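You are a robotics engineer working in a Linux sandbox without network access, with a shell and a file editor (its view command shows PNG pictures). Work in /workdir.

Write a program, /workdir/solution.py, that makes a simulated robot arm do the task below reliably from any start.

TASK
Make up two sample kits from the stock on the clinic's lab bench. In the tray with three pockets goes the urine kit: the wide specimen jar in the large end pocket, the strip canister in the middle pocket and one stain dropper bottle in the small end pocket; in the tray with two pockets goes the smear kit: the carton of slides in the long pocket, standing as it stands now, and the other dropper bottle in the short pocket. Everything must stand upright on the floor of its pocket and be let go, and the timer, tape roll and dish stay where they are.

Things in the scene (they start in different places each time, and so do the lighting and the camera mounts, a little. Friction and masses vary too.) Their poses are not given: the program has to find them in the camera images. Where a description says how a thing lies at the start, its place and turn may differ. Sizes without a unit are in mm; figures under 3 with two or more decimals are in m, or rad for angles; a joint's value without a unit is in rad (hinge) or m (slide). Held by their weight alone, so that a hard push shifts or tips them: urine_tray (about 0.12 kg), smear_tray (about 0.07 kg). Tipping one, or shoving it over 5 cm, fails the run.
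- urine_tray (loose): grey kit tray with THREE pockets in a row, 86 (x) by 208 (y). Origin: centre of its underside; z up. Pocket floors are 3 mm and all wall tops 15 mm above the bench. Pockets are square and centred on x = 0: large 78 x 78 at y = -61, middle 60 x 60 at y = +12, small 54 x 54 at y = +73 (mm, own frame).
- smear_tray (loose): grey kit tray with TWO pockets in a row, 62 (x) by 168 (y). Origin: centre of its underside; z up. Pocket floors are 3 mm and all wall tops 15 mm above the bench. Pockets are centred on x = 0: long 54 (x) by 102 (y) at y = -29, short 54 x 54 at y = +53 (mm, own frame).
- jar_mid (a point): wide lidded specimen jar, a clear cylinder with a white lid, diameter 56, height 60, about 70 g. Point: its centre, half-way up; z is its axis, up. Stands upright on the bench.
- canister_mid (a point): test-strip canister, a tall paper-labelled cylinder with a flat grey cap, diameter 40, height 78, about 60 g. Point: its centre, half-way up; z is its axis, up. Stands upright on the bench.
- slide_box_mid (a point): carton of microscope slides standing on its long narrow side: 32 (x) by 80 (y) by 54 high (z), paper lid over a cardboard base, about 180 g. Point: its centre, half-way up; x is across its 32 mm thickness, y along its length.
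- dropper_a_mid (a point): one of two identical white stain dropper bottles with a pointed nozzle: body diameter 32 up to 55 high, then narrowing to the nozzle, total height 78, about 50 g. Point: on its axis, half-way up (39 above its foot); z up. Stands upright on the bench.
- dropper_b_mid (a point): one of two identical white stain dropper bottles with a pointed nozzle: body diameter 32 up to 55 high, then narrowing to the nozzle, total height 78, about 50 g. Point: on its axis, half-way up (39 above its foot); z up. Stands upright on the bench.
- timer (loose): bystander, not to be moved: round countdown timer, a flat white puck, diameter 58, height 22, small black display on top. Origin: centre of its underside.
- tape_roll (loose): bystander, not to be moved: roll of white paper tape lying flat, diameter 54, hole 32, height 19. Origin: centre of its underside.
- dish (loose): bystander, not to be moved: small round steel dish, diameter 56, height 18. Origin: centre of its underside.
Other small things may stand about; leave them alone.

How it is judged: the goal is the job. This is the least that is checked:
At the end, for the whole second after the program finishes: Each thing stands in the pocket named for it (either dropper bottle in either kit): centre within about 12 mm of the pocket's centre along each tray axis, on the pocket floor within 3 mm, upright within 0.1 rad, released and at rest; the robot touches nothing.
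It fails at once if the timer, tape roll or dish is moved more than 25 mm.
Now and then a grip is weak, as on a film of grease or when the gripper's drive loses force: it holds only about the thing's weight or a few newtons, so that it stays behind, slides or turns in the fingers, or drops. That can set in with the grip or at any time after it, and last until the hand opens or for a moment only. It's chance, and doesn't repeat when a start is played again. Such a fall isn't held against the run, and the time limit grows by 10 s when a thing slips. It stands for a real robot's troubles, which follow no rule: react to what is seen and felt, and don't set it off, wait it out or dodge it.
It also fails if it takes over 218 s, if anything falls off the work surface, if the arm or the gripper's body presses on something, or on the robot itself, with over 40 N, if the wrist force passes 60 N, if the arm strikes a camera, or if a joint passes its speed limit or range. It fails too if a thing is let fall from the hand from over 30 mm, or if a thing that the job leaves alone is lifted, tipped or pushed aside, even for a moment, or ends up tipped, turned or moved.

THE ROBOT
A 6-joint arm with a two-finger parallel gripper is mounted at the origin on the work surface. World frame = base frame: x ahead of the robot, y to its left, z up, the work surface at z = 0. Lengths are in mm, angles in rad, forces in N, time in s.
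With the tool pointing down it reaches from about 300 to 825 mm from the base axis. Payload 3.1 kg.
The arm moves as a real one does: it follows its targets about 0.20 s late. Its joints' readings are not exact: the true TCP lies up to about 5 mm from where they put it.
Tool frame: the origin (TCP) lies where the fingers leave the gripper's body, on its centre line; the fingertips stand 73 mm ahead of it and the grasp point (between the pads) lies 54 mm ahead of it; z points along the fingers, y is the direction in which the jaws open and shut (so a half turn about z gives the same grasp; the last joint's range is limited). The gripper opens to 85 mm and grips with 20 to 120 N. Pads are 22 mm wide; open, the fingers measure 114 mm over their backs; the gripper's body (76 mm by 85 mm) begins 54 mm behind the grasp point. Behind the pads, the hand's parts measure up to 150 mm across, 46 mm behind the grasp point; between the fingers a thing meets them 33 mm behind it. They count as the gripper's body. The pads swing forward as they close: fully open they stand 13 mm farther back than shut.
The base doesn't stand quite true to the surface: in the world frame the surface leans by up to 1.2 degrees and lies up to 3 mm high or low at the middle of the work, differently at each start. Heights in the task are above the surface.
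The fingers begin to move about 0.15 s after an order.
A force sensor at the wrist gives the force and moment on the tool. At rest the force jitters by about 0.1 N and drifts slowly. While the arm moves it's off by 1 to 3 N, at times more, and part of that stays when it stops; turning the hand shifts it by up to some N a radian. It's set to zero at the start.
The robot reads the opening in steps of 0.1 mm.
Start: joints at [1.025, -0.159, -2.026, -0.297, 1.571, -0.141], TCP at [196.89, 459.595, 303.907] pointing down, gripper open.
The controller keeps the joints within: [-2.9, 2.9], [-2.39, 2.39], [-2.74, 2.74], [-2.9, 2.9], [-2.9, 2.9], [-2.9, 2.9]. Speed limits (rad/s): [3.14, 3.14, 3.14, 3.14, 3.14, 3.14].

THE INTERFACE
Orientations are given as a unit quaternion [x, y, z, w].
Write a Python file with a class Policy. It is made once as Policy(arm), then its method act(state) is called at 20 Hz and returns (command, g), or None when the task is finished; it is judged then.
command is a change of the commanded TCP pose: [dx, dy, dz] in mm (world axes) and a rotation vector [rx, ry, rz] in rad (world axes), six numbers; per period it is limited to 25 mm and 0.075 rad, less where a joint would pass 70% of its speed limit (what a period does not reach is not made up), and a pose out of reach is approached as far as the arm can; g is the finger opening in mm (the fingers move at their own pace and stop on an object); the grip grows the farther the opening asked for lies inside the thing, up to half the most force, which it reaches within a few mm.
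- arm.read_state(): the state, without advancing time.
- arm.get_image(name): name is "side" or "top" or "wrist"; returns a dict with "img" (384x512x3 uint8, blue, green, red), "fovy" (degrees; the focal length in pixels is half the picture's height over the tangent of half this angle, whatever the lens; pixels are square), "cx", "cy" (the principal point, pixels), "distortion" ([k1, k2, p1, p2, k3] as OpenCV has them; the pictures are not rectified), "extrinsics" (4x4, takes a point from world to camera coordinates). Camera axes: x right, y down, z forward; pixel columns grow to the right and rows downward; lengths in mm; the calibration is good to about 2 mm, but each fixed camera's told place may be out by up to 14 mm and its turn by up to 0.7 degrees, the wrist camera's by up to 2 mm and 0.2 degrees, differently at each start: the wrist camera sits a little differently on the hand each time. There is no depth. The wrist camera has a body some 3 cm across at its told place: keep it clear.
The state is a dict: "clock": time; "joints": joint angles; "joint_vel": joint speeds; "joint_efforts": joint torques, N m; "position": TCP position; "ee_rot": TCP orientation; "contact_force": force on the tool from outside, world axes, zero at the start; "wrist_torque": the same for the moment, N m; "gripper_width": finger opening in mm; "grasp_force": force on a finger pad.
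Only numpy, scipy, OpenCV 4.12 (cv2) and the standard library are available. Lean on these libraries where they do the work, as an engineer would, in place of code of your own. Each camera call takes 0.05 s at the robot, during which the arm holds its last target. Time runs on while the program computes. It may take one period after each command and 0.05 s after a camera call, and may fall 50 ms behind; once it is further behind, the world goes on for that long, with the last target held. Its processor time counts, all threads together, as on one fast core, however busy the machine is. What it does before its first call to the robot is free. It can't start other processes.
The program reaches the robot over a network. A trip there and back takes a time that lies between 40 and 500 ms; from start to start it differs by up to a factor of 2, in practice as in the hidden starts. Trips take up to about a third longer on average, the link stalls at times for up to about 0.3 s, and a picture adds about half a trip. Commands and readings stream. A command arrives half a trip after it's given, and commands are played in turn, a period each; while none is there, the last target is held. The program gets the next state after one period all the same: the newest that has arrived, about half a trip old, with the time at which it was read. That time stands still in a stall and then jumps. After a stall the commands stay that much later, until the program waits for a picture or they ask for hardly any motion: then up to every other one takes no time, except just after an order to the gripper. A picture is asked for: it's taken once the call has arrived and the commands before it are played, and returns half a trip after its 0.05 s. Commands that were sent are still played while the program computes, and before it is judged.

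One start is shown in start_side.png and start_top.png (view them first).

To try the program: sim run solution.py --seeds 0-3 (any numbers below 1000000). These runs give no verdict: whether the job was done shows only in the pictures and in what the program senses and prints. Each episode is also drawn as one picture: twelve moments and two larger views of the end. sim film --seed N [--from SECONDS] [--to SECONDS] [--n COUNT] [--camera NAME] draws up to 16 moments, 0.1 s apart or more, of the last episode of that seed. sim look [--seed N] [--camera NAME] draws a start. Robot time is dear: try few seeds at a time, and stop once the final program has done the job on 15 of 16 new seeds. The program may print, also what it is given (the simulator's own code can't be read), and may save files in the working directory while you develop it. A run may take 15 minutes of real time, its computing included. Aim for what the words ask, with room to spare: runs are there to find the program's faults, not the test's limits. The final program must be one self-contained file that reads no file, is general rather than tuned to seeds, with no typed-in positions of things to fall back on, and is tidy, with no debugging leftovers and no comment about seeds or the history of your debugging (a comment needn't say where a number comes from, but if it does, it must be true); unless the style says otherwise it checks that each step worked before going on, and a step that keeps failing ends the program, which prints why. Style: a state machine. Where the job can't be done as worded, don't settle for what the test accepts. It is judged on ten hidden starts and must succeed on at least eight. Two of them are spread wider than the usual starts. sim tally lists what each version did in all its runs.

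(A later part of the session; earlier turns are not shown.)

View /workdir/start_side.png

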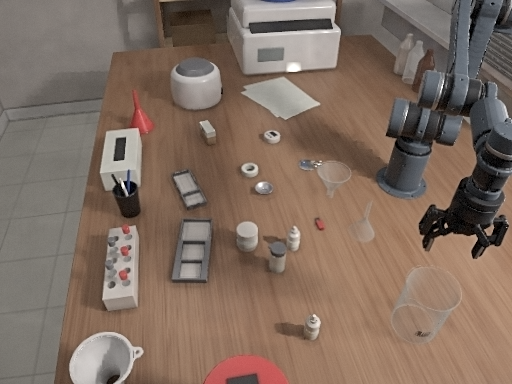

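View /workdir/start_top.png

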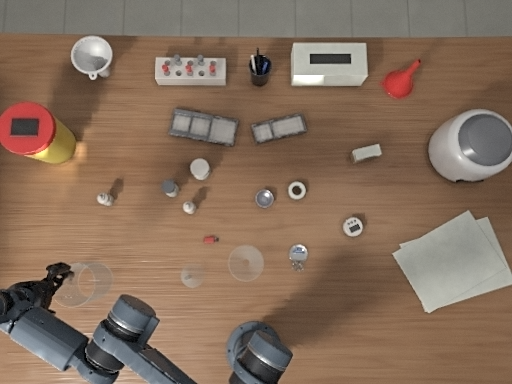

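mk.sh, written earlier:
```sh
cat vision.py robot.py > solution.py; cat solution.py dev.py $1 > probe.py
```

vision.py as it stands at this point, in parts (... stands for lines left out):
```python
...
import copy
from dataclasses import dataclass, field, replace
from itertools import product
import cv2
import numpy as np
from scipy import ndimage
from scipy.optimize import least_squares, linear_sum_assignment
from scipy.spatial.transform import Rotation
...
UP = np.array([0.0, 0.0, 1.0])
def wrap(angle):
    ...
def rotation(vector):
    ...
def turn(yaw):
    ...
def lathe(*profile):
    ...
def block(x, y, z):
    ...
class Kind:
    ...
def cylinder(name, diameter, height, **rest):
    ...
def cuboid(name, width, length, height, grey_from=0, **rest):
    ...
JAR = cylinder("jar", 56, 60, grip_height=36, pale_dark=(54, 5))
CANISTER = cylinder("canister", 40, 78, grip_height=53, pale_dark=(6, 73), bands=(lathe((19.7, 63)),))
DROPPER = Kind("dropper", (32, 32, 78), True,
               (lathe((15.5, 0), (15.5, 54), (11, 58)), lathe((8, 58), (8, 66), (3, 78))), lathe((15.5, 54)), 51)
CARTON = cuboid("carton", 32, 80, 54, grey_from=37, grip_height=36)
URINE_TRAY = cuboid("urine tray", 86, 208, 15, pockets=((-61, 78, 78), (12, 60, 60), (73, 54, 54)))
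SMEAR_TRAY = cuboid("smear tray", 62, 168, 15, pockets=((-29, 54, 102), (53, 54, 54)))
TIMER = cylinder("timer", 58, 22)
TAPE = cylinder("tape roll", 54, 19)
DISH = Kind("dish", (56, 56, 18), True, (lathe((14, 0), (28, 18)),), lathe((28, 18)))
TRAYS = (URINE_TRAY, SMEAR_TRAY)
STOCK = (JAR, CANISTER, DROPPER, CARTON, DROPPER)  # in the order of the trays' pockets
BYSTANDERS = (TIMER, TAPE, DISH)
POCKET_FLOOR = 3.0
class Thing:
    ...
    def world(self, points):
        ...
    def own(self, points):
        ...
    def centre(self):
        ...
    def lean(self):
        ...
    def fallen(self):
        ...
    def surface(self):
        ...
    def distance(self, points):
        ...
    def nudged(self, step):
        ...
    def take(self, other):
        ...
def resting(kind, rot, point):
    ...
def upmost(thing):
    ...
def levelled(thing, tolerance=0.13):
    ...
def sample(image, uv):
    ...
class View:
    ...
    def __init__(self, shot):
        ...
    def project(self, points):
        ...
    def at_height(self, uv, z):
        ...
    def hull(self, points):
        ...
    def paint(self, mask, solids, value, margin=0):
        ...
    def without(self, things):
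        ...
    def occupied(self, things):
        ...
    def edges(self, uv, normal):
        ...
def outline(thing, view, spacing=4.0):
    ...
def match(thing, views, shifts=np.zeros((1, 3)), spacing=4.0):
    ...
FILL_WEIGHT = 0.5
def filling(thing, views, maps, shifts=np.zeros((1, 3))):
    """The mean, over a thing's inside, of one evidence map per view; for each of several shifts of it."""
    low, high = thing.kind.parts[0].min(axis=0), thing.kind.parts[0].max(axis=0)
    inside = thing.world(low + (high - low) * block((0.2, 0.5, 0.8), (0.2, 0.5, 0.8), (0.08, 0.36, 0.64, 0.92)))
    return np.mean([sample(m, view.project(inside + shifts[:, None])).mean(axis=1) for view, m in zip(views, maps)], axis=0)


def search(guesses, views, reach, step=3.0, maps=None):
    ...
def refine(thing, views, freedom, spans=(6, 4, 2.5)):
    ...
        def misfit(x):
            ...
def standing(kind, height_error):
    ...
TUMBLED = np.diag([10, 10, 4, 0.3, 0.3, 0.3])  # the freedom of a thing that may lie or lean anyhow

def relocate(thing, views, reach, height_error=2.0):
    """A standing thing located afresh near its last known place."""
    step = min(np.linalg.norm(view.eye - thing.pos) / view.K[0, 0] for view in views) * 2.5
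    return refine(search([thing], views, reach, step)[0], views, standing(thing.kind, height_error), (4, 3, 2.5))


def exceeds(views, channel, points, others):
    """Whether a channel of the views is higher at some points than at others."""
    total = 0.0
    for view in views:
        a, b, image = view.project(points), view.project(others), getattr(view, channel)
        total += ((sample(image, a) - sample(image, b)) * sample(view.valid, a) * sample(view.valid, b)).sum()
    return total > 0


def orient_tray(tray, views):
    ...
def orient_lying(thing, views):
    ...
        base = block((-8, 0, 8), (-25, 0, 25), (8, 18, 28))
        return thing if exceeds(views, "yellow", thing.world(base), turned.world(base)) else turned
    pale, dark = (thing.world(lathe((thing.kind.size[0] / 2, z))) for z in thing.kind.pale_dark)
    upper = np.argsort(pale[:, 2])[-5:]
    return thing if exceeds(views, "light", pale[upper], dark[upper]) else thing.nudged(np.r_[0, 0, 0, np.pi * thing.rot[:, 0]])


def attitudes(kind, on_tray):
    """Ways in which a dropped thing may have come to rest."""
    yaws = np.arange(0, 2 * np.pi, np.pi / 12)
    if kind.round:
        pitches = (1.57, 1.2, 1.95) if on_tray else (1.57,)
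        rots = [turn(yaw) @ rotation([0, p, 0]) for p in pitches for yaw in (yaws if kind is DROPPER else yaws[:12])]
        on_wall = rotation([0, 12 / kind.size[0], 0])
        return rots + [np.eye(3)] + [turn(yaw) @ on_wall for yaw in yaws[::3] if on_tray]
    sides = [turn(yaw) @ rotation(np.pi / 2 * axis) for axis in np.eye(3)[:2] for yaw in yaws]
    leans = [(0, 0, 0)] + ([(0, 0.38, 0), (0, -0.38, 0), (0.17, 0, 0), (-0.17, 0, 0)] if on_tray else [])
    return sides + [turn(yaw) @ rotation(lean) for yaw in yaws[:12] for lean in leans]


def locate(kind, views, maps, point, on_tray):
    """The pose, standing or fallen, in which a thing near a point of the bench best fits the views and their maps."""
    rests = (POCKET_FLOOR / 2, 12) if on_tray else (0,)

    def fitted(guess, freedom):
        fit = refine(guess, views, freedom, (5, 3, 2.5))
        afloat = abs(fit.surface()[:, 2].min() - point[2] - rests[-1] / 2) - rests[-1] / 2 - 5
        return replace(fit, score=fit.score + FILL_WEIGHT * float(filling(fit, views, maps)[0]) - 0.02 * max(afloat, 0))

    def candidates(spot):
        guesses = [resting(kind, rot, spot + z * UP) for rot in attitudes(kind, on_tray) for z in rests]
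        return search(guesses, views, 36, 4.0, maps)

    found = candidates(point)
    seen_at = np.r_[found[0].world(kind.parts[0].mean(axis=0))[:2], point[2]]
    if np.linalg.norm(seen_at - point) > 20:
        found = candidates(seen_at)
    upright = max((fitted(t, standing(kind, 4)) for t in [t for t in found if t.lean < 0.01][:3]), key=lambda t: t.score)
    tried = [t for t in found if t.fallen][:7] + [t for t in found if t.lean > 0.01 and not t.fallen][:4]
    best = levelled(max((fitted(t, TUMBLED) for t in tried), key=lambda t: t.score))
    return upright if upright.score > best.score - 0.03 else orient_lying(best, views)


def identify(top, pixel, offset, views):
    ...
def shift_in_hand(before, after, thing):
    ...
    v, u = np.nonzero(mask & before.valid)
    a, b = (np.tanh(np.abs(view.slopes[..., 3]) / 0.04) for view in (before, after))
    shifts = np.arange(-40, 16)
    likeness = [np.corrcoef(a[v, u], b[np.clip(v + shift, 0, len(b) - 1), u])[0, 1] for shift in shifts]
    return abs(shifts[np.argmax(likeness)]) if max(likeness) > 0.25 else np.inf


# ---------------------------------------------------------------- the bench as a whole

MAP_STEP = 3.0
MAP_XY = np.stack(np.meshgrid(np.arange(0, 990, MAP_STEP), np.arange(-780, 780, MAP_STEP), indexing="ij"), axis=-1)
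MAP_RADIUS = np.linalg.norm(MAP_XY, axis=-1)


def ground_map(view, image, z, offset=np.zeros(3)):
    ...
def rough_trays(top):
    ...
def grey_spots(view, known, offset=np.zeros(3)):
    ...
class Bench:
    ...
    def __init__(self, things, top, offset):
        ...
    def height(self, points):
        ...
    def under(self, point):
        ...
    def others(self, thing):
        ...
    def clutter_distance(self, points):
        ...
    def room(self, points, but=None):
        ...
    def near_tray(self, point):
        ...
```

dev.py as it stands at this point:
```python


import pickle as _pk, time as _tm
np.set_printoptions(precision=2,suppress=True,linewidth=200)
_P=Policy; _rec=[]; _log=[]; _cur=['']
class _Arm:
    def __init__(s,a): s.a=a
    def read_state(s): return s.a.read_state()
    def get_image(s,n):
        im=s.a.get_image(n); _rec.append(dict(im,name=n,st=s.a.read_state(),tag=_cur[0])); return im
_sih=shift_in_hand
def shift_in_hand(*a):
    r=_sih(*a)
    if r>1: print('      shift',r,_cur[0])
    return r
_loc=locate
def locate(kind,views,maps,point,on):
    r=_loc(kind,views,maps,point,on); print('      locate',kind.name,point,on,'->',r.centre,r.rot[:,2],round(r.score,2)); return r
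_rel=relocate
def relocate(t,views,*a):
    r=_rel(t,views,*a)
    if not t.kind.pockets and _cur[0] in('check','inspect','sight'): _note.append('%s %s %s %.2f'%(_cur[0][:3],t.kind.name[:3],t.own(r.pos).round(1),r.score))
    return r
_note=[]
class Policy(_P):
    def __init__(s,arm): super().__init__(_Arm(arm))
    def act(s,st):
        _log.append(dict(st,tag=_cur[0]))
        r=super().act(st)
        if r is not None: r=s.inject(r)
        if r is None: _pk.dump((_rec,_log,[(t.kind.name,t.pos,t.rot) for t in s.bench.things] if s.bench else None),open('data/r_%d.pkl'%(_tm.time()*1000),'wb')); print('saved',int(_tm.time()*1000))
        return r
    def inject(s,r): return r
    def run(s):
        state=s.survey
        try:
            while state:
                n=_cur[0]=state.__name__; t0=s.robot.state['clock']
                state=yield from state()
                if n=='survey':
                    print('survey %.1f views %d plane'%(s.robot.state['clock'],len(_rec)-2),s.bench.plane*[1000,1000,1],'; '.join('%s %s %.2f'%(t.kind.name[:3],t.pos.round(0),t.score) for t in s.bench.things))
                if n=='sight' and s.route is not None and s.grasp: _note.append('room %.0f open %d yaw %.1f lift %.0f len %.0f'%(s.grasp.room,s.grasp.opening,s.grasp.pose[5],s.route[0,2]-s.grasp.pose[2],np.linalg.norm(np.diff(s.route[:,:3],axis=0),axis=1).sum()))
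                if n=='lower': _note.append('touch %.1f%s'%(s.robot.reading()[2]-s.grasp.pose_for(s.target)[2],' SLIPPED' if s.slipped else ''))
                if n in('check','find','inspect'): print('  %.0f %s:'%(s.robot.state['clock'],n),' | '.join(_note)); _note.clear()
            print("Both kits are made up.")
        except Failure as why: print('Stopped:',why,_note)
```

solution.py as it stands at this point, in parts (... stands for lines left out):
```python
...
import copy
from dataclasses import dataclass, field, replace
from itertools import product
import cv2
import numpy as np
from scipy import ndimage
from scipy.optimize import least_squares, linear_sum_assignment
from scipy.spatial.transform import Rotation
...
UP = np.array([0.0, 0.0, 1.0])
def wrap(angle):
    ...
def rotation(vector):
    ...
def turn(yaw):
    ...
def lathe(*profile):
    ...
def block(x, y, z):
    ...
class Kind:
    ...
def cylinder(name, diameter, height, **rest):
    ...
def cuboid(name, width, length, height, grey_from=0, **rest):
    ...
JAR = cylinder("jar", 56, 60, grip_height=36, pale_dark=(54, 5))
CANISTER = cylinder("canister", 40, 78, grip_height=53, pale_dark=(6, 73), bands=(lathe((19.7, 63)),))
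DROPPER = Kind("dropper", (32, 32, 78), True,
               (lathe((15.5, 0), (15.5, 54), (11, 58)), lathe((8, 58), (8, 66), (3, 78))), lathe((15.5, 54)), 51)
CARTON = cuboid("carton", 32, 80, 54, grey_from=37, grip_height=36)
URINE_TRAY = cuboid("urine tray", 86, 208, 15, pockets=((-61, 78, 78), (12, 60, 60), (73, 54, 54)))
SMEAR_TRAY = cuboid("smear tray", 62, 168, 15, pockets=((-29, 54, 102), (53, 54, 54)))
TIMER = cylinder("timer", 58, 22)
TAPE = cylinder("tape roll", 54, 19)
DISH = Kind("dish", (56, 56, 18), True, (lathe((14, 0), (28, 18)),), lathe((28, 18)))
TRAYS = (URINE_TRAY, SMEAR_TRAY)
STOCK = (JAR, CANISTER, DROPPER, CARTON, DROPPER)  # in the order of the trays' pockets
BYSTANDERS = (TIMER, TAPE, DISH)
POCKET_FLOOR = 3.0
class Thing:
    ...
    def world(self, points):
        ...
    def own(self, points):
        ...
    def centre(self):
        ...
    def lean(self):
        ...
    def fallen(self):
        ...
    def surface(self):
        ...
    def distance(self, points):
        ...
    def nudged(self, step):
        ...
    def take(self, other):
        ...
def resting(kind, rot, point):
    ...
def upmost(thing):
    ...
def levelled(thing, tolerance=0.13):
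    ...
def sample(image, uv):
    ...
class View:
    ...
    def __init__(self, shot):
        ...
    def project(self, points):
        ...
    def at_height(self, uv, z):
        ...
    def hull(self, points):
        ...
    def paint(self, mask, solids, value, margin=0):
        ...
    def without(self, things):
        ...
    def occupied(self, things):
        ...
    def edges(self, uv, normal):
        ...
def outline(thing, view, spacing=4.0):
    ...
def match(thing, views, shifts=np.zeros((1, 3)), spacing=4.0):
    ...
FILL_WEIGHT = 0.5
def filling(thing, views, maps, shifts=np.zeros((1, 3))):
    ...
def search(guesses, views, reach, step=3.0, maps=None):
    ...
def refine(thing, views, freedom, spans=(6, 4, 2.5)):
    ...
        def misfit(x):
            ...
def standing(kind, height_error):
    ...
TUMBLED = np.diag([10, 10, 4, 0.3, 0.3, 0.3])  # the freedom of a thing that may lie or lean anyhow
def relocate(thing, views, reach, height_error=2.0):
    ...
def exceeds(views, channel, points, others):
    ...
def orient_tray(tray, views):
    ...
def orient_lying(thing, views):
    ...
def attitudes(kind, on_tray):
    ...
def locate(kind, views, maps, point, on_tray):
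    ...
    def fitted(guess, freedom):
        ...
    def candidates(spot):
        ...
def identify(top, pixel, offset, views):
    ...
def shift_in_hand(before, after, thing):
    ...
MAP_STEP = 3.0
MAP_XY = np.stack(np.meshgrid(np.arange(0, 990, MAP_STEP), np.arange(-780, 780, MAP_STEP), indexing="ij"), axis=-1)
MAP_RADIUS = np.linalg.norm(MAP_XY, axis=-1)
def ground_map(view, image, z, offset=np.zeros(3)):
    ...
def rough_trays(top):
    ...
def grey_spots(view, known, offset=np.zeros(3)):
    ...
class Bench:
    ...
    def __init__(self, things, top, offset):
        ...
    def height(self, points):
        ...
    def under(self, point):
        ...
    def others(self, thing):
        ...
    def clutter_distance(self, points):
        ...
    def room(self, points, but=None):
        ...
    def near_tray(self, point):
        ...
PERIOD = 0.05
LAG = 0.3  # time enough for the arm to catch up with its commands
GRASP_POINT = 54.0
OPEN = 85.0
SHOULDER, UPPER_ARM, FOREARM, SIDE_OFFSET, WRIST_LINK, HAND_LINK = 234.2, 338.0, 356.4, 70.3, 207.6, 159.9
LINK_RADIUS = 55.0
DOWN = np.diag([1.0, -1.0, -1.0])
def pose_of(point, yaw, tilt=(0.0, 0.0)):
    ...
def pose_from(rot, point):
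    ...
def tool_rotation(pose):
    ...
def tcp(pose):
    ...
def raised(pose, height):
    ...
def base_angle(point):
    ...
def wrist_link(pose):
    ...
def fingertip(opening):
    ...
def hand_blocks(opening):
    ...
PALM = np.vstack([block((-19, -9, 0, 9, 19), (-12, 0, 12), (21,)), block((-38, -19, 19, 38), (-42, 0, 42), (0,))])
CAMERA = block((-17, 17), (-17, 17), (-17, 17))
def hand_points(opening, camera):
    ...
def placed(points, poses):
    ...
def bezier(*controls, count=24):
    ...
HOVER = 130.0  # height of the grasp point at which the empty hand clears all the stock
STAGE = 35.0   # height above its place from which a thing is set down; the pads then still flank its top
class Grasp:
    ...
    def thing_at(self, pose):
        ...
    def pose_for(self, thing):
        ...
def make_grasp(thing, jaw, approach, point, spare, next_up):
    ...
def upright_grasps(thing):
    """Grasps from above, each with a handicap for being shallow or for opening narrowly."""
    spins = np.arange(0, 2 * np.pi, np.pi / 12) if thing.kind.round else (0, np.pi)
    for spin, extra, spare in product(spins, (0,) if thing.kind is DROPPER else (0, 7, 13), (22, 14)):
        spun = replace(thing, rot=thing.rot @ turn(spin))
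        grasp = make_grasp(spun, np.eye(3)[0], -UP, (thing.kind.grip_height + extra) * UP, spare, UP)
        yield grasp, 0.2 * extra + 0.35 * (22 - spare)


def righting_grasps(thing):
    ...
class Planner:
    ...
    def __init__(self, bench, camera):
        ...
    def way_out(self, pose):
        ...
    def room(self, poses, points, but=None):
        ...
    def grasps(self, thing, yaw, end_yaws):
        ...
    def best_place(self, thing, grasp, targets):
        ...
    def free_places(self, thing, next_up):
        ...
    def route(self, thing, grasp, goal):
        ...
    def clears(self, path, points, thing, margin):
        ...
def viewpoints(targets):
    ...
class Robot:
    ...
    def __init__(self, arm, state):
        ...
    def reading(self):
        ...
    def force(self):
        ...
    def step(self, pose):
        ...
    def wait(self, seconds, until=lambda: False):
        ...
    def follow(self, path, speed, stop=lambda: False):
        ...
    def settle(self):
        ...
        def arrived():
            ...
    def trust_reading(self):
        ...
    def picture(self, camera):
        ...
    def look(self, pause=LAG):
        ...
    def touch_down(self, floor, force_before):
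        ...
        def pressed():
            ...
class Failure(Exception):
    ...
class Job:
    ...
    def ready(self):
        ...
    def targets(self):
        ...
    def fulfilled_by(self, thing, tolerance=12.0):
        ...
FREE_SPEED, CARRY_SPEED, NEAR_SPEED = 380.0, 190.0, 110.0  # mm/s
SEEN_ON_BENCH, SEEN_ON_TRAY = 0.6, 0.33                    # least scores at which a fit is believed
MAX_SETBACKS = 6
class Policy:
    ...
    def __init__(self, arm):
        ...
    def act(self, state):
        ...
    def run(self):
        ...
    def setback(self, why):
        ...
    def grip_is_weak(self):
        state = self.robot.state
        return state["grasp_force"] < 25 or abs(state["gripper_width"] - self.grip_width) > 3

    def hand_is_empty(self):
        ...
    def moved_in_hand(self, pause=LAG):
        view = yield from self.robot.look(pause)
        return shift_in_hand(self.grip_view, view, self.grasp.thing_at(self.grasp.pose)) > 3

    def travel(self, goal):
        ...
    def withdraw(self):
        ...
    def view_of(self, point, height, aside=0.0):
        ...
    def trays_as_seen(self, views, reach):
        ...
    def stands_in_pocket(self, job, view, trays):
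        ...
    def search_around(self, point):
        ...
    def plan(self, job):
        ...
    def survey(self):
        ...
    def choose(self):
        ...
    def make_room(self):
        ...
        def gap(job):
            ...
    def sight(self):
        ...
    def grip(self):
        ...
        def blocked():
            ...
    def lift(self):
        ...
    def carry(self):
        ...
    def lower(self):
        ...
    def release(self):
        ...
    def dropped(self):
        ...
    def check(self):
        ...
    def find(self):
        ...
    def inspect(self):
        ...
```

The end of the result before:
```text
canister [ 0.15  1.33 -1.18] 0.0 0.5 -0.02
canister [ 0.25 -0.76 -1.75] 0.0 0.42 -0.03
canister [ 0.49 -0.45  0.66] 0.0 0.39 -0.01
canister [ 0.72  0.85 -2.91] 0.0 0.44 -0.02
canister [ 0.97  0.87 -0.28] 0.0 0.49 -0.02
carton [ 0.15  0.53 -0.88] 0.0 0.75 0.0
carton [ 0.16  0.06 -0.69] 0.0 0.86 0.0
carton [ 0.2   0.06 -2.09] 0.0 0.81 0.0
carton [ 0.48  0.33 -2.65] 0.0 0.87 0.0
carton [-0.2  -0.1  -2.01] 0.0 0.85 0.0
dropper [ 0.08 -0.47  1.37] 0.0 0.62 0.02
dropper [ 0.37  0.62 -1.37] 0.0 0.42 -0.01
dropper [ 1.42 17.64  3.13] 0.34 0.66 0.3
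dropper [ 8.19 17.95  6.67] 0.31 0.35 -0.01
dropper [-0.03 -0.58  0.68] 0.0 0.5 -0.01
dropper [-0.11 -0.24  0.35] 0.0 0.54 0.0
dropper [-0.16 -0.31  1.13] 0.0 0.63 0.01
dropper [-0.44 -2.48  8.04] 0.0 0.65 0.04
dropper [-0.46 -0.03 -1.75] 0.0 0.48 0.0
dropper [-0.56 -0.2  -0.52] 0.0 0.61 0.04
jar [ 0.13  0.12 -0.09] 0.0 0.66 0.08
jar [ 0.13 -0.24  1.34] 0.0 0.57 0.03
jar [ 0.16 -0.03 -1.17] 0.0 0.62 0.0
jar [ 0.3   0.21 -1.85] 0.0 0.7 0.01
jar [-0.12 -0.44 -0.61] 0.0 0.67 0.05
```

```bash
cd /workdir; python3 - <<'E'
def sub(s,a,b):
    assert s.count(a)==1,(s.count(a),a); return s.replace(a,b)
s=open('robot.py').read()
s=sub(s,'''    spins = np.arange(0, 2 * np.pi, np.pi / 12) if''','''    grip = thing.kind.grip_height * UP
    rot = rotation(np.cross(thing.rot[:, 2], UP) / 2) @ thing.rot  # a lean is hard to see: half of it is safe either way
    thing = replace(thing, rot=rot, pos=thing.world(grip) - rot @ grip)
    spins = np.arange(0, 2 * np.pi, np.pi / 12) if''')
s=sub(s,"(thing.kind.grip_height + extra) * UP","grip + extra * UP")
s=sub(s,'return state["grasp_force"] < 25 or','return state["grasp_force"] < 45 or')
s=sub(s,"0.6, 0.33 ","0.6, 0.3  ")
open('robot.py','w').write(s)
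E
cat > inj2.py <<'E'

# test harness only: lay chosen things down on purpose
_P2=Policy
class Policy(_P2):
    tipped=None
    def sight(s):
        nxt=yield from super().sight()
        if s.tipped is None: s.tipped=set()
        t=s.job.thing
        if nxt==s.grip and t.kind.name in MODE and t.kind not in s.tipped:
            s.tipped.add(t.kind); mode=MODE[t.kind.name]; a=1.15
            up=np.array([np.sin(a),0,np.cos(a)]) if t.kind is CARTON else np.array([0,np.sin(a),np.cos(a)])
            C=s.planner.free_places(t,up)+s.planner.free_places(t,up*[-1,-1,1])
            for c in C:
                if mode=='tray': c.pos=c.pos+np.r_[(s.job.tray.world([10,20,0])-c.centre)[:2],15]
                c.pos=c.pos+UP*(32 if t.kind is CARTON else 14)
            tg,m=s.planner.best_place(t,s.grasp,C); r=s.planner.route(t,s.grasp,s.grasp.pose_for(tg))
            print('  TIP',t.kind.name,mode,m,r is not None)
            if r is not None: s.target,s.route,s.to_pocket,s.lie=tg,r,False,mode=='lost'
        return nxt
    def release(s):
        nxt=yield from super().release()
        if getattr(s,'lie',0): s.lie=0; s.job.thing.pos=np.array([450,-np.sign(s.job.thing.pos[1])*250,0.])
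        return nxt
E
sh mk.sh inj2.py; echo "MODE={'carton':'bench','jar':'lost'}" >> probe.py; sim run probe.py --seeds 26;  sh mk.sh inj2.py; echo "MODE={'canister':'tray','dropper':'tray'}" >> probe.py; sim run probe.py --seeds 27
```

```text
seed 26: ran (179.35 s, 6.79 s of it while the program computed)
  peaks (forces smoothed over 0.04 s; joint_speed as a share of its limit): {'wrist_N': 21.53, 'joint_speed': 0.58}
  printed:
    survey 19.0 views 9 plane [-4.32 -4.16 -4.27] uri [676. 109.  -7.] 1.00; sme [558. -30.  -4.] 0.95; jar [454. 172.  -5.] 0.97; can [588. 292.  -6.] 0.93; dro [392. 371.  -6.] 0.98; car [ 506. -203.   -4.] 0.97; dro [ 436. -113.   -4.] 0.98; tim [ 277. -135.   -3.] 0.88; tim [ 277. -135.   -3.] 0.88; tim [ 375. -304.   -3.] 1.00; tim [413.  37.  -4.] 0.99; tim [ 566. -322.   -3.] 0.97
      TIP carton bench 12.923714387950946 True
          locate carton [ 510.   -180.     -3.82] False -> [ 509.53 -163.48   22.34] [0. 0. 1.] 1.47
      37 find: sig car [-0.5  0.5 -0.2] 1.00 | room 33 open 54 yaw 0.0 lift 58 len 10 | touch -7.8 SLIPPED
    44 s: the carton slipped as it was lifted
          locate carton [ 509.93 -163.44   -3.89] False -> [ 509.53 -163.64   22.43] [0. 0. 1.] 1.47
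      54 find: sig car [ 0.  -0.4  0.9] 1.00 | room 22 open 54 yaw 0.0 lift 40 len 113 | touch -1.0 SLIPPED
      67 check: sig car [-0.  -0.5  0.6] 1.00 | room 22 open 54 yaw 0.0 lift 40 len 113 | touch -0.6 | che car [-1.9  2.4 -0.1] 0.76
      81 check: sig dro [ 0.1 -2.2  0.5] 0.97 | room 42 open 54 yaw 1.3 lift 39 len 215 | touch -0.8 | che dro [-2.6  1.9 -0. ] 0.48
      TIP jar lost 12.887651056465353 True
          locate jar [ 450.   -222.62   -3.39] False -> [ 377.95 -150.64   26.62] [0. 0. 1.] -0.33
          locate jar [448.13 201.32  -5.14] False -> [448.5  195.09  21.15] [ 0.  1. -0.] 1.39
      107 find: sig jar [ 2.7 -2.1 -1.2] 0.98 | room 31 open 78 yaw 1.6 lift 56 len 17 | touch -8.7 SLIPPED
          locate jar [480.   210.    -5.32] False -> [483.6  208.04  22.73] [0. 0. 1.] 1.49
      126 find: room 21 open 76 yaw 1.6 lift 54 len 32 | touch -4.2
      140 check: sig jar [0.  0.2 0.1] 0.99 | room 30 open 78 yaw 1.8 lift 41 len 255 | touch -0.3 | che jar [-0.3  2.  -0.1] 0.64
          shift 4 lower
          locate canister [674.55 121.08  -5.79] True -> [677.59 121.72  35.11] [0. 0. 1.] 0.36
      159 find: sig can [ 1.1 -2.6 -3.1] 0.83 | room 42 open 62 yaw 1.6 lift 43 len 189 | touch 1.5 SLIPPED
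      175 check: sig dro [ 1.6 -2.7 -0.4] 0.98 | room 41 open 54 yaw 1.6 lift 39 len 332 | touch 0.6 | che dro [ 1.   4.4 -0. ] 0.57
      178 inspect: ins jar [-0.8  1.4 -0. ] 0.61 | ins can [0.4 2.6 0. ] 0.46 | ins dro [ 0.9  2.4 -0. ] 0.84 | ins car [-2.   1.5 -0. ] 0.68 | ins dro [-2.5  2.8  0. ] 0.63
    Both kits are made up.
    saved 1799223610430
seed 26 drawn, picture: /workdir/pics/film_17_26.png
1 run
seed 27: stopped at 218.01 s: out of time (218.01 s, 20.48 s of it while the program computed)
  peaks (forces smoothed over 0.04 s; joint_speed as a share of its limit): {'wrist_N': 14.29, 'joint_speed': 0.55}
  printed:
    survey 17.2 views 9 plane [8.46 6.91 0.35] uri [ 692. -156.    1.] 0.97; sme [661. 139.   3.] 1.00; jar [421. -28.  -1.] 0.98; can [441. 215.   1.] 0.96; dro [ 416. -230.   -2.] 0.96; car [434. 338.   2.] 0.99; dro [ 420. -291.   -2.] 0.96; tim [393.  76.  -0.] 0.99; tim [561. 364.   3.] 0.98; tim [ 566. -401.   -2.] 1.00
      TIP dropper tray 8.54684759904021 True
          locate dropper [ 703.65 -137.25    1.1 ] True -> [ 705.37 -136.66   23.96] [-0.04 -0.94 -0.33] 0.55
          locate dropper [698.41 -83.57   1.43] True -> [ 705.43 -136.6    24.07] [-0.03 -0.94 -0.33] 0.54
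          locate dropper [ 686.47 -217.04    0.4 ] True -> [ 681.18 -225.5    17.49] [-1.    0.08  0.  ] 0.3
      35 find: sig dro [ 1.5  3.5 -0. ] 0.94 | room 24 open 54 yaw 1.6 lift 49 len 315 | touch -9.0 SLIPPED
          locate dropper [ 540.   -150.     -0.37] False -> [ 543.38 -151.37   36.6 ] [0. 0. 1.] 1.46
      55 find: room 0 open 52 yaw 1.5 lift 56 len 161 | touch -1.7
      67 check: sig dro [-0.1  0.6  0.4] 0.96 | room 39 open 54 yaw 1.3 lift 43 len 169 | touch -0.4 | che dro [ 3.1 -3.6 -0. ] 0.48
    73 s: the jar was not gripped firmly
      87 check: sig jar [ 2.   2.5 -2.2] 0.99 | room 29 open 78 yaw 1.6 lift 44 len 326 | sig jar [ 2.2 -0.3 -0.6] 0.99 | room 29 open 78 yaw 1.6 lift 44 len 324 | touch -4.3 | che jar [ 3.1 -3.2 -0.2] 0.47
    93 s: the dropper was not gripped firmly
      106 check: sig dro [1.4 2.7 0.1] 0.95 | room 41 open 54 yaw 1.3 lift 45 len 488 | sig dro [ 2.1 -0.7 -0.1] 0.96 | room 41 open 54 yaw 1.3 lift 45 len 488 | touch 3.0 | che dro [ 1.8 -3.5 -0. ] 0.51
      TIP canister tray -inf True
          locate canister [ 703.65 -137.25    1.1 ] True -> [ 697.95 -132.54   35.25] [ 0.02  0.95 -0.3 ] 0.39
          locate canister [698.41 -83.57   1.43] True -> [ 698.37 -130.74   31.89] [-0.03  1.    0.  ] 0.4
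          locate canister [ 686.47 -217.04    0.4 ] True -> [ 699.64 -161.04   34.71] [ 0.04 -1.   -0.  ] 0.24
      124 find: sig can [ 1.7  1.2 -2.2] 0.95 | room 42 open 62 yaw 1.6 lift 55 len 517 | touch -9.1 SLIPPED
      141 check: sig car [ 0.1  0.2 -1.3] 1.00 | room 32 open 54 yaw 0.4 lift 42 len 333 | touch -2.3 | che car [ 0.4 -2.2 -0.3] 0.77
    141 s: the canister is hemmed in
          locate dropper [570.   -30.     0.71] False -> [574.43 -30.75  38.26] [0. 0. 1.] 1.46
      157 find: sig dro [-0.3  4.1 -0. ] 0.36 | room 8 open 54 yaw 1.2 lift 110 len 141 | touch -0.0
          shift 37 lift
    163 s: the canister slipped as it was lifted
          locate canister [ 697.99 -132.13    1.09] True -> [ 701.64 -130.82   33.75] [-0.  1. -0.] 0.55
          locate canister [698.41 -83.57   1.43] True -> [ 701.64 -130.81   33.76] [-0.  1. -0.] 0.55
          locate canister [ 686.47 -217.04    0.4 ] True -> [ 701.52 -164.92   33.28] [ 0.01 -1.    0.  ] 0.23
      173 find: room 11 open 60 yaw 1.6 lift 37 len 166 | touch -0.1 SLIPPED
          shift 39 lift
    181 s: the canister slipped as it was lifted
          locate canister [ 701.31 -132.73    1.11] True -> [ 704.78 -134.67   34.08] [ 0.02  1.   -0.  ] 0.54
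          locate canister [698.41 -83.57   1.43] True -> [ 705.19 -124.98   33.98] [0.01 1.   0.  ] 0.43
          locate canister [ 686.47 -217.04    0.4 ] True -> [ 704.29 -163.13   36.16] [-0.03 -1.   -0.  ] 0.23
      191 find: room 12 open 60 yaw 1.6 lift 37 len 172 | touch -0.1 SLIPPED
          shift 38 lift
    199 s: the canister slipped as it was lifted
          locate canister [ 704.74 -132.73    1.14] True -> [ 707.75 -133.85   32.92] [ 0.04  1.   -0.  ] 0.49
          locate canister [698.41 -83.57   1.43] True -> [ 707.75 -133.73   33.4 ] [0.04 1.   0.  ] 0.48
          locate canister [ 686.47 -217.04    0.4 ] True -> [ 706.96 -145.29   33.55] [-0.01 -0.98 -0.18] 0.38
      208 find: room 13 open 60 yaw 1.6 lift 37 len 175 | touch 0.2 SLIPPED
          shift 40 lift
    216 s: the canister slipped as it was lifted
seed 27 drawn, picture: /workdir/pics/film_18_27.png
1 run
```

```bash
cd /workdir; sim film --seed 27 --from 116 --to 186 --n 16 --camera wrist; sim film --seed 26 --from 26 --to 36 --n 8 --camera wrist
```

View /workdir/pics/film_18_27.png

```text
picture: /workdir/pics/part_1_27.png
picture: /workdir/pics/part_2_26.png
```

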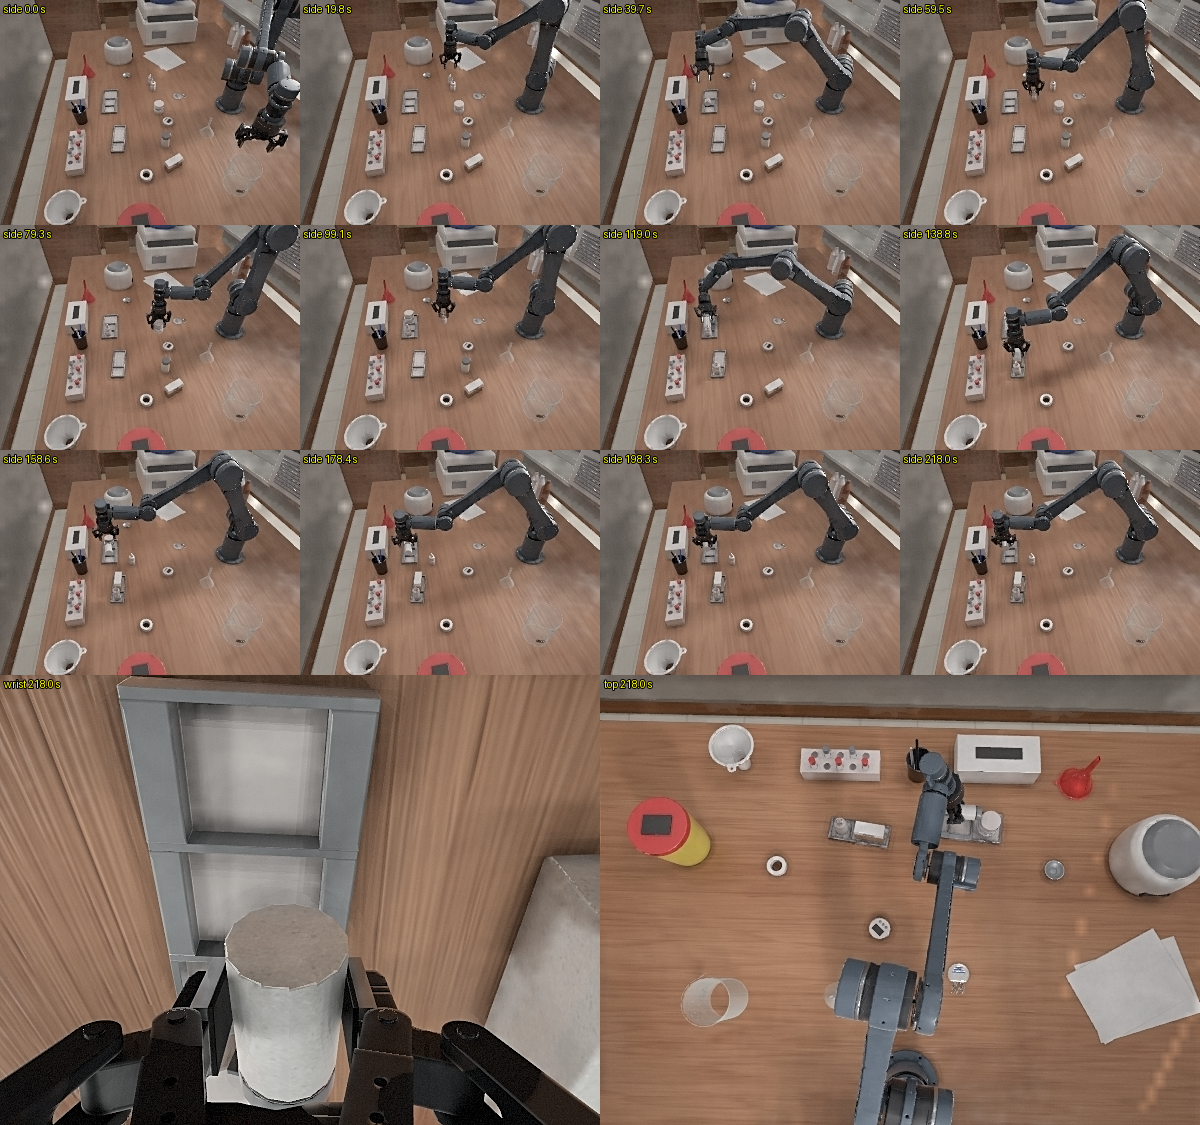

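View /workdir/pics/part_1_27.png

```bash
cd /workdir; sim film --seed 27 --from 158 --to 164 --n 12 --camera wrist
```

View /workdir/pics/part_3_27.png

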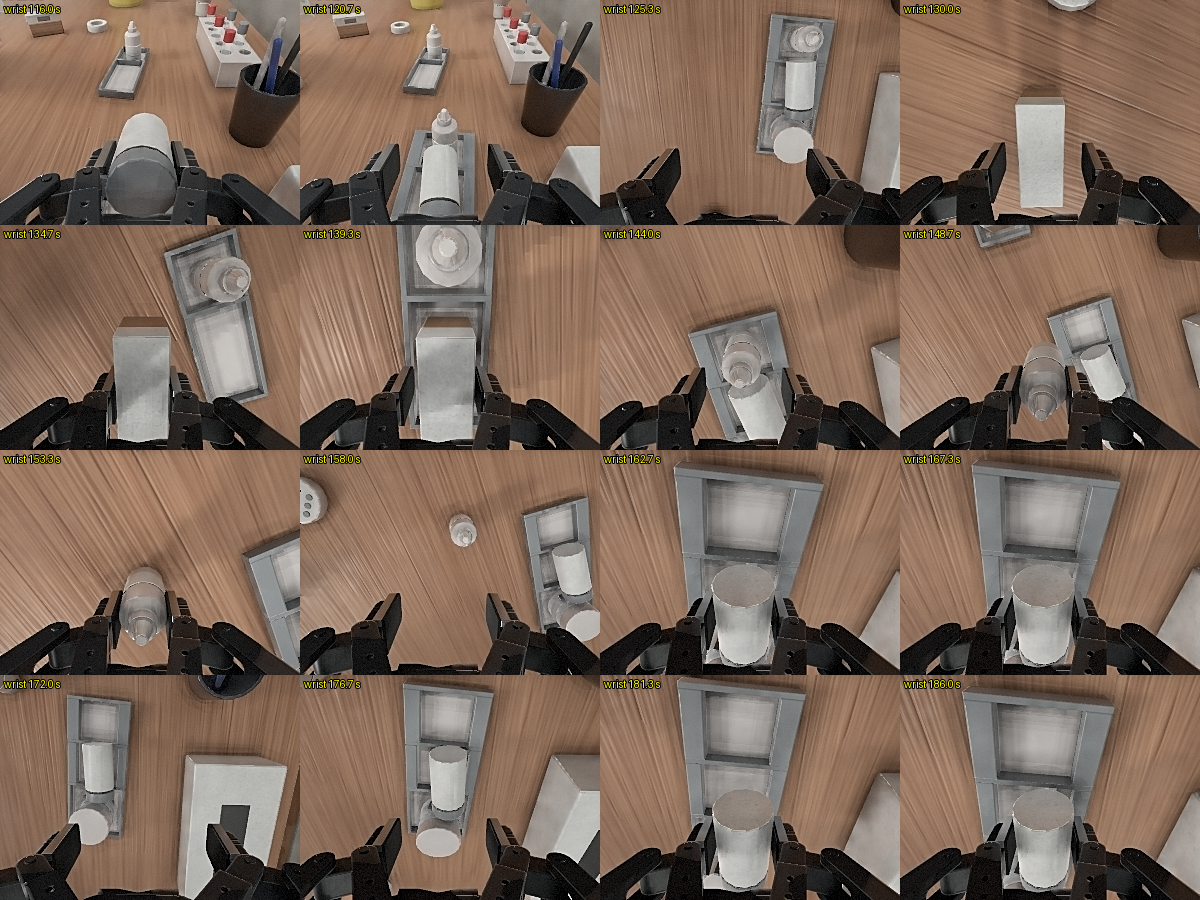

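```text
picture: /workdir/pics/part_3_27.png
```

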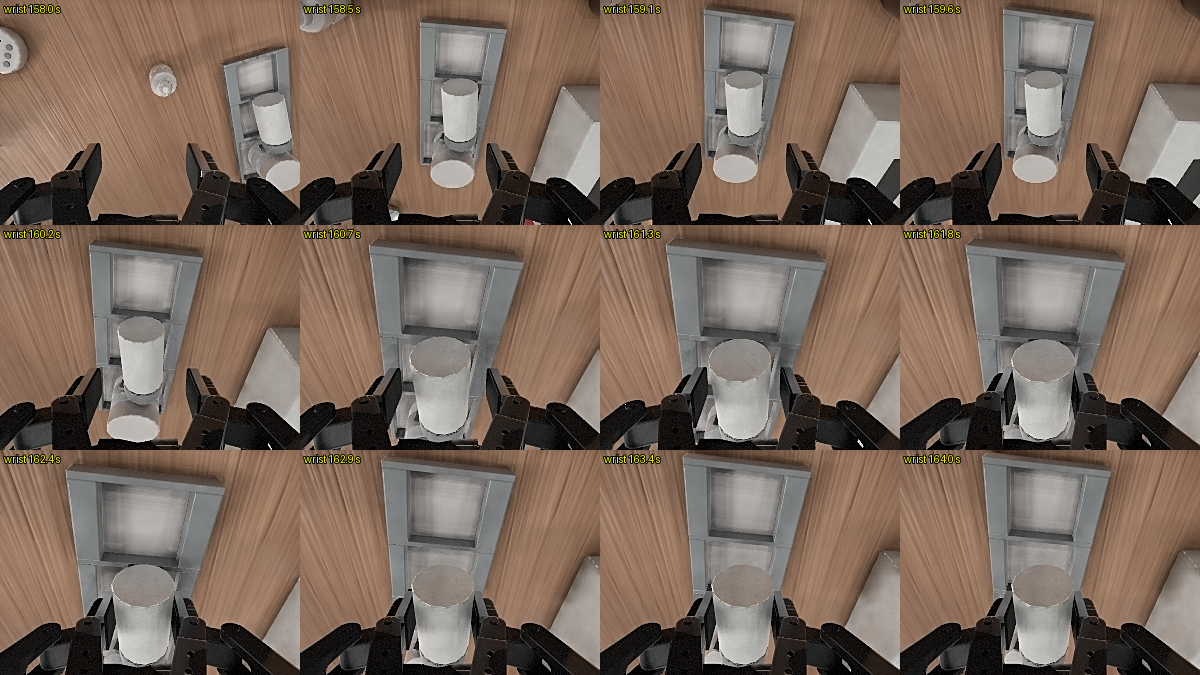

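```bash
cd /workdir; python3 - <<'E'
def sub(s,a,b):
    assert s.count(a)==1,(s.count(a),a); return s.replace(a,b)
s=open('vision.py').read()
s=sub(s,"(0.08, 0.36, 0.64, 0.92)","(0.08, 0.3, 0.53, 0.76)")
s=sub(s,"for yaw in (yaws if kind is DROPPER else yaws[:12])]","for yaw in yaws]")
a=s.index("def exceeds("); b=s.index("def attitudes(")
s=s[:a]+'''def excess(views, channel, points, others):
    """By how much, on average, a channel of the views is higher at some points than at others."""
    total, count = 0.0, 1e-9
    for view in views:
        a, b, image = view.project(points), view.project(others), getattr(view, channel)
        seen = sample(view.valid, a) * sample(view.valid, b)
        total, count = total + ((sample(image, a) - sample(image, b)) * seen).sum(), count + seen.sum()
    return total / count


def orient_tray(tray, views):
    """The tray, turned end for end if its dark dividers lie the other way round."""
    dividers = block(range(-18, 19, 3), [y + l / 2 + 2 for y, _, l in tray.kind.pockets[:-1]], (tray.kind.size[2],))
    turned = replace(tray, rot=tray.rot @ turn(np.pi))
    return tray if excess(views, "light", turned.world(dividers), tray.world(dividers)) > 0 else turned


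def orient_carton(carton, views):
    """A fallen carton's outline shows only its lid: put the cardboard base on the side where it is seen."""
    lid = carton.kind.parts[0].mean(axis=0)
    rot = carton.rot @ rotation(np.pi * upmost(carton))
    turned = replace(carton, rot=rot, pos=carton.world(lid) - rot @ lid)
    base = block((-8, 0, 8), (-25, 0, 25), (8, 18, 28))
    return carton if excess(views, "yellow", carton.world(base), turned.world(base)) > 0 else turned


def shading(thing, views):
    """How well (up to 1) the ends of a lying cylinder show the shades that tell them apart; -1 if reversed."""
    if not (thing.kind.pale_dark and thing.fallen):
        return 0.0
    pale, dark = (thing.world(lathe((thing.kind.size[0] / 2, z))) for z in thing.kind.pale_dark)
    upper = np.argsort(pale[:, 2])[-5:]
    return float(np.tanh(excess(views, "light", pale[upper], dark[upper]) / 0.25))


'''+s[b:]
s=sub(s,'''        return replace(fit, score=fit.score + FILL_WEIGHT * float(filling(fit, views, maps)[0]) - 0.02 * max(afloat, 0))
''','''        doubt = 0.02 * max(afloat, 0) + 0.1 * (1 - shading(fit, views)) * bool(kind.pale_dark and fit.fallen)
        return replace(fit, score=fit.score + FILL_WEIGHT * float(filling(fit, views, maps)[0]) - doubt)
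''')
s=sub(s,'''        doubt = 0.02 * max(afloat, 0) + 0.1 * (1 - shading(fit, views)) * bool(kind.pale_dark and fit.fallen)
''','''        doubt = 0.02 * max(afloat, 0) + 0.1 * (1 - shading(fit, views))
''')
s=sub(s,'''    """How well (up to 1) the ends of a lying cylinder show the shades that tell them apart; -1 if reversed."""
    if not (thing.kind.pale_dark and thing.fallen):
        return 0.0
''','''    """Whether a lying cylinder's pale and dark ends show as they should (1) or the other way round (-1)."""
    if not (thing.kind.pale_dark and thing.fallen):
        return 1.0
''')
s=sub(s,"if t.fallen][:7]","if t.fallen][:10]")
s=sub(s,'''    return upright if upright.score > best.score - 0.03 else orient_lying(best, views)''','''    if upright.score > best.score - 0.03:
        return upright
    return orient_carton(best, views) if kind is CARTON and best.fallen else best''')
a=s.index("def shift_in_hand("); b=s.index("# ---------------------------------------------------------------- the bench")
s=s[:a]+'''def has_shifted(before, after, thing):
    """Whether a held thing, whose pose in the first of two wrist pictures is known, has moved in the second."""
    mask = np.zeros_like(before.valid)
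    before.paint(mask, [thing.surface()], 1)
    v, u = np.nonzero(mask & before.valid)
    a, b = (np.tanh(np.abs(view.slopes[..., 3]) / 0.04) for view in (before, after))
    shifts = np.arange(-40, 16)
    likeness = np.array([np.corrcoef(a[v, u], b[np.clip(v + shift, 0, len(b) - 1), u])[0, 1] for shift in shifts])
    still = likeness[np.abs(shifts) <= 3].max()
    return not (still > max(0.25, 0.6 * likeness.max()) and still >= likeness[np.abs(shifts) <= 10].max())


'''+s[b:]
open('vision.py','w').write(s)
s=open('robot.py').read()
s=sub(s,"shift_in_hand(self.grip_view, view, self.grasp.thing_at(self.grasp.pose)) > 3","has_shifted(self.grip_view, view, self.grasp.thing_at(self.grasp.pose))")
open('robot.py','w').write(s)
s=open('dev.py').read()
s=sub(s,'''_sih=shift_in_hand
def shift_in_hand(*a):
    r=_sih(*a)
    if r>1:''','''_sih=has_shifted
def has_shifted(*a):
    r=_sih(*a)
    if r:''')
s=sub(s,"        if r is None: _pk.dump","        if r is None or (st['clock']>214 and not hasattr(s,'sv') and not setattr(s,'sv',1)): _pk.dump")
open('dev.py','w').write(s)
E
cat > inj3.py <<'E'

# test harness only: push the carton over
_P3=Policy
class Policy(_P3):
    pushed=False
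    def sight(s):
        nxt=yield from super().sight()
        if nxt==s.grip and s.job.thing.kind is CARTON and not s.pushed:
            s.pushed=True; p=raised(s.grasp.pose,22); side=s.job.thing.rot[:,0]
            side=max((side,-side),key=lambda d:s.bench.room((s.job.thing.pos+d*70+5*UP)[None],s.job.thing))
            yield from s.robot.follow([p],100); yield from s.robot.follow([p+np.r_[side*55,0,0,0]],80)
            yield from s.robot.wait(.5); yield from s.withdraw(); print('  PUSHED'); return s.find
        return nxt
E
sh mk.sh inj2.py; cat inj3.py >> probe.py; echo "MODE={'canister':'tray'}" >> probe.py; sim run probe.py --seeds 28; sh mk.sh inj3.py;  sim run probe.py --seeds 29
```

```text
seed 28: ran (228.24 s, 16.26 s of it while the program computed)
  peaks (forces smoothed over 0.04 s; joint_speed as a share of its limit): {'wrist_N': 23.67, 'joint_speed': 0.65}
  printed:
    survey 15.2 views 8 plane [ 8.9   2.1  -0.18] uri [523.  95.  -0.] 0.97; sme [632. -75.   2.] 0.99; jar [462. 358.   1.] 0.98; can [ 448. -199.   -1.] 0.95; dro [439. -92.  -1.] 0.97; car [ 603. -379.    0.] 1.00; dro [ 516. -245.   -0.] 0.98; tim [ 282. -136.   -2.] 0.87; tim [380. 283.  -0.] 1.00; tim [402.  17.  -1.] 0.98; tim [429. 194.  -0.] 1.00
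      PUSHED
          locate carton [ 602.47 -377.43    0.28] False -> [ 561.01 -366.03   21.58] [-0.97  0.25 -0.  ] 1.24
      23 find: sig car [ 0.7 -1.  -1.2] 0.97 | room 32 open 54 yaw 1.3 lift 43 len 277
    30 s: the carton slipped as it was lifted
          locate carton [ 560.55 -367.07   -0.07] False -> [ 561.86 -366.54   22.02] [-0.97  0.25  0.  ] 1.29
      40 find: room 17 open 74 yaw 1.3 lift 53 len 23 | touch -0.4 SLIPPED
          locate carton [ 540.   -360.     -0.24] False -> [ 540.23 -365.07   42.9 ] [-0.87  0.49 -0.  ] 1.12
      56 find: room 17 open 74 yaw 1.3 lift 53 len 24 | touch -0.2
          locate carton [ 540.   -360.     -0.24] False -> [ 539.56 -361.74   24.25] [0. 0. 1.] 1.48
      74 find: room 30 open 52 yaw -0.5 lift 37 len 24 | touch -1.8
      87 check: sig car [0.  0.4 0.4] 0.99 | room 31 open 54 yaw 0.5 lift 45 len 278 | touch -2.9 | che car [ 1.5 -1.6 -0.3] 0.78
      99 check: sig dro [-1.5  1.1  0.4] 0.96 | room 23 open 54 yaw 1.8 lift 42 len 274 | touch -0.5 | che dro [ 2.6 -1.9 -0. ] 0.48
    105 s: the dropper was not gripped firmly
    109 s: the dropper was not gripped firmly
      121 check: sig dro [-2.3  1.1  0.6] 0.97 | room 42 open 54 yaw 1.3 lift 40 len 277 | sig dro [-0.  -0.   0.1] 0.97 | room 42 open 54 yaw 1.3 lift 40 len 277 | sig dro [0.  0.  0.1] 0.97 | room 42 open 54 yaw 1.3 lift 40 len 277 | touch 1.9 | che dro [ 3.2 -0.8 -0. ] 0.46
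      135 check: sig jar [-1.8  0.6 -1.8] 0.99 | room 30 open 78 yaw 1.3 lift 41 len 447 | touch -0.4 | che jar [ 2.8 -0.  -0.2] 0.61
      TIP canister tray -2.8331627857524495 True
          locate canister [537.13 112.25   0.73] True -> [533.67  90.18  30.85] [ 0.93 -0.27  0.25] 0.62
          locate canister [539.92 166.12   0.87] True -> [534.44  90.37  29.93] [ 0.95 -0.26  0.16] 0.53
          locate canister [508.3   35.9    0.31] True -> [533.75  90.23  30.86] [ 0.93 -0.26  0.25] 0.6
      152 find: sig can [-1.2  0.9 -1.8] 0.93 | room 43 open 62 yaw 1.3 lift 54 len 353 | touch -9.1 SLIPPED
    152 s: the canister is hemmed in
    164 s: the jar could not be reached
          locate jar [510.05  34.57   0.33] True -> [509.82  34.25  31.35] [0. 0. 1.] 0.5
      167 find: sig jar [ 0.2 -2.  -0.4] 0.47 | room 15 open 78 yaw -1.8 lift 37 len 128
          locate canister [540.   300.     1.15] False -> [540.18 301.44  37.92] [0. 0. 1.] 1.41
      184 find: room 1 open 52 yaw -0.4 lift 53 len 314 | touch 0.4
          locate jar [480.  -90.   -0.2] False -> [481.87 -90.79  28.32] [0. 0. 1.] 1.49
      199 find: sig jar [ 0.3  0.1 -0.1] 0.55 | room 14 open 78 yaw -1.6 lift 37 len 128 | touch -1.6
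      211 check: sig jar [-0.   0.3 -0.3] 0.99 | room 30 open 78 yaw -1.8 lift 42 len 129 | touch -0.9 | che jar [ 3.2  0.7 -0.1] 0.50
    saved 1799224234217
      224 check: sig can [-0.   0.8 -1.5] 0.94 | room 41 open 62 yaw -1.8 lift 42 len 287 | touch -2.3 | che can [ 3.5  2.4 -0. ] 0.47
      227 inspect: ins jar [ 2.8 -2.8 -0.1] 0.75 | ins can [ 3.5 -1.6 -0. ] 0.42 | ins dro [ 3.3 -3.7  0. ] 0.59 | ins car [ 1.5 -1.3 -0.1] 0.78 | ins dro [ 2.5 -1.8 -0. ] 0.43
    Both kits are made up.
    saved 1799224250543
seed 28 drawn, picture: /workdir/pics/film_19_28.png
1 run
seed 29: ran (104.97 s, 4.01 s of it while the program computed)
  peaks (forces smoothed over 0.04 s; joint_speed as a share of its limit): {'wrist_N': 17.33, 'joint_speed': 0.42}
  printed:
    survey 17.9 views 9 plane [ -3.16 -12.64   0.15] uri [703.  42.  -2.] 0.99; sme [ 546. -200.    2.] 0.96; jar [524. 167.  -3.] 0.99; can [358. 268.  -3.] 0.95; dro [ 490. -363.    4.] 0.98; car [589. 281.  -4.] 0.99; dro [ 388. -383.    5.] 0.98; tim [ 279. -137.    2.] 0.86; tim [437.  36.  -1.] 0.98; tim [442. -61.   0.] 0.99; tim [ 441. -173.    2.] 1.00
      33 check: sig dro [ 2.  -0.6  0.9] 0.98 | room 28 open 54 yaw 1.3 lift 37 len 526 | touch -2.4 | che dro [ 0.9  4.1 -0. ] 0.49
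      46 check: sig jar [ 1.6 -0.7 -1.6] 0.92 | room 30 open 78 yaw 1.6 lift 42 len 251 | touch 1.6 | che jar [ 0.4 -0.   0. ] 0.60
      PUSHED
          locate carton [590.52 281.28  -4.38] False -> [564.84 259.37  19.14] [0. 0. 1.] 1.48
      53 find: sig car [ 1.4 -0.  -2.4] 0.99 | room 30 open 54 yaw 2.2 lift 49 len 513
      67 check: sig car [0.3 0.1 0.4] 1.00 | room 29 open 54 yaw 2.2 lift 50 len 489 | touch 0.6 | che car [-1.5  1.3  0. ] 0.91
      80 check: sig dro [ 2.7 -0.7  0.8] 0.97 | room 42 open 54 yaw 1.6 lift 37 len 311 | touch -1.2 | che dro [ 0.1  3.8 -0. ] 0.49
    87 s: the canister was not gripped firmly
      100 check: sig can [ 1.1 -0.7 -2.6] 0.83 | room 42 open 62 yaw 1.6 lift 44 len 406 | sig can [ 1.3 -0.  -2.2] 0.84 | room 40 open 62 yaw 1.6 lift 46 len 405 | touch -2.3 | che can [ 1.4  1.3 -0. ] 0.43
      103 inspect: ins jar [ 0.4 -0.3  0. ] 0.61 | ins can [ 1.1  1.8 -0. ] 0.42 | ins dro [ 0.8  2.  -0. ] 0.68 | ins car [-1.7  0.2  0. ] 0.79 | ins dro [ 0.2  2.  -0. ] 0.63
    Both kits are made up.
    saved 1799224381328
seed 29 drawn, picture: /workdir/pics/film_20_29.png
1 run
```

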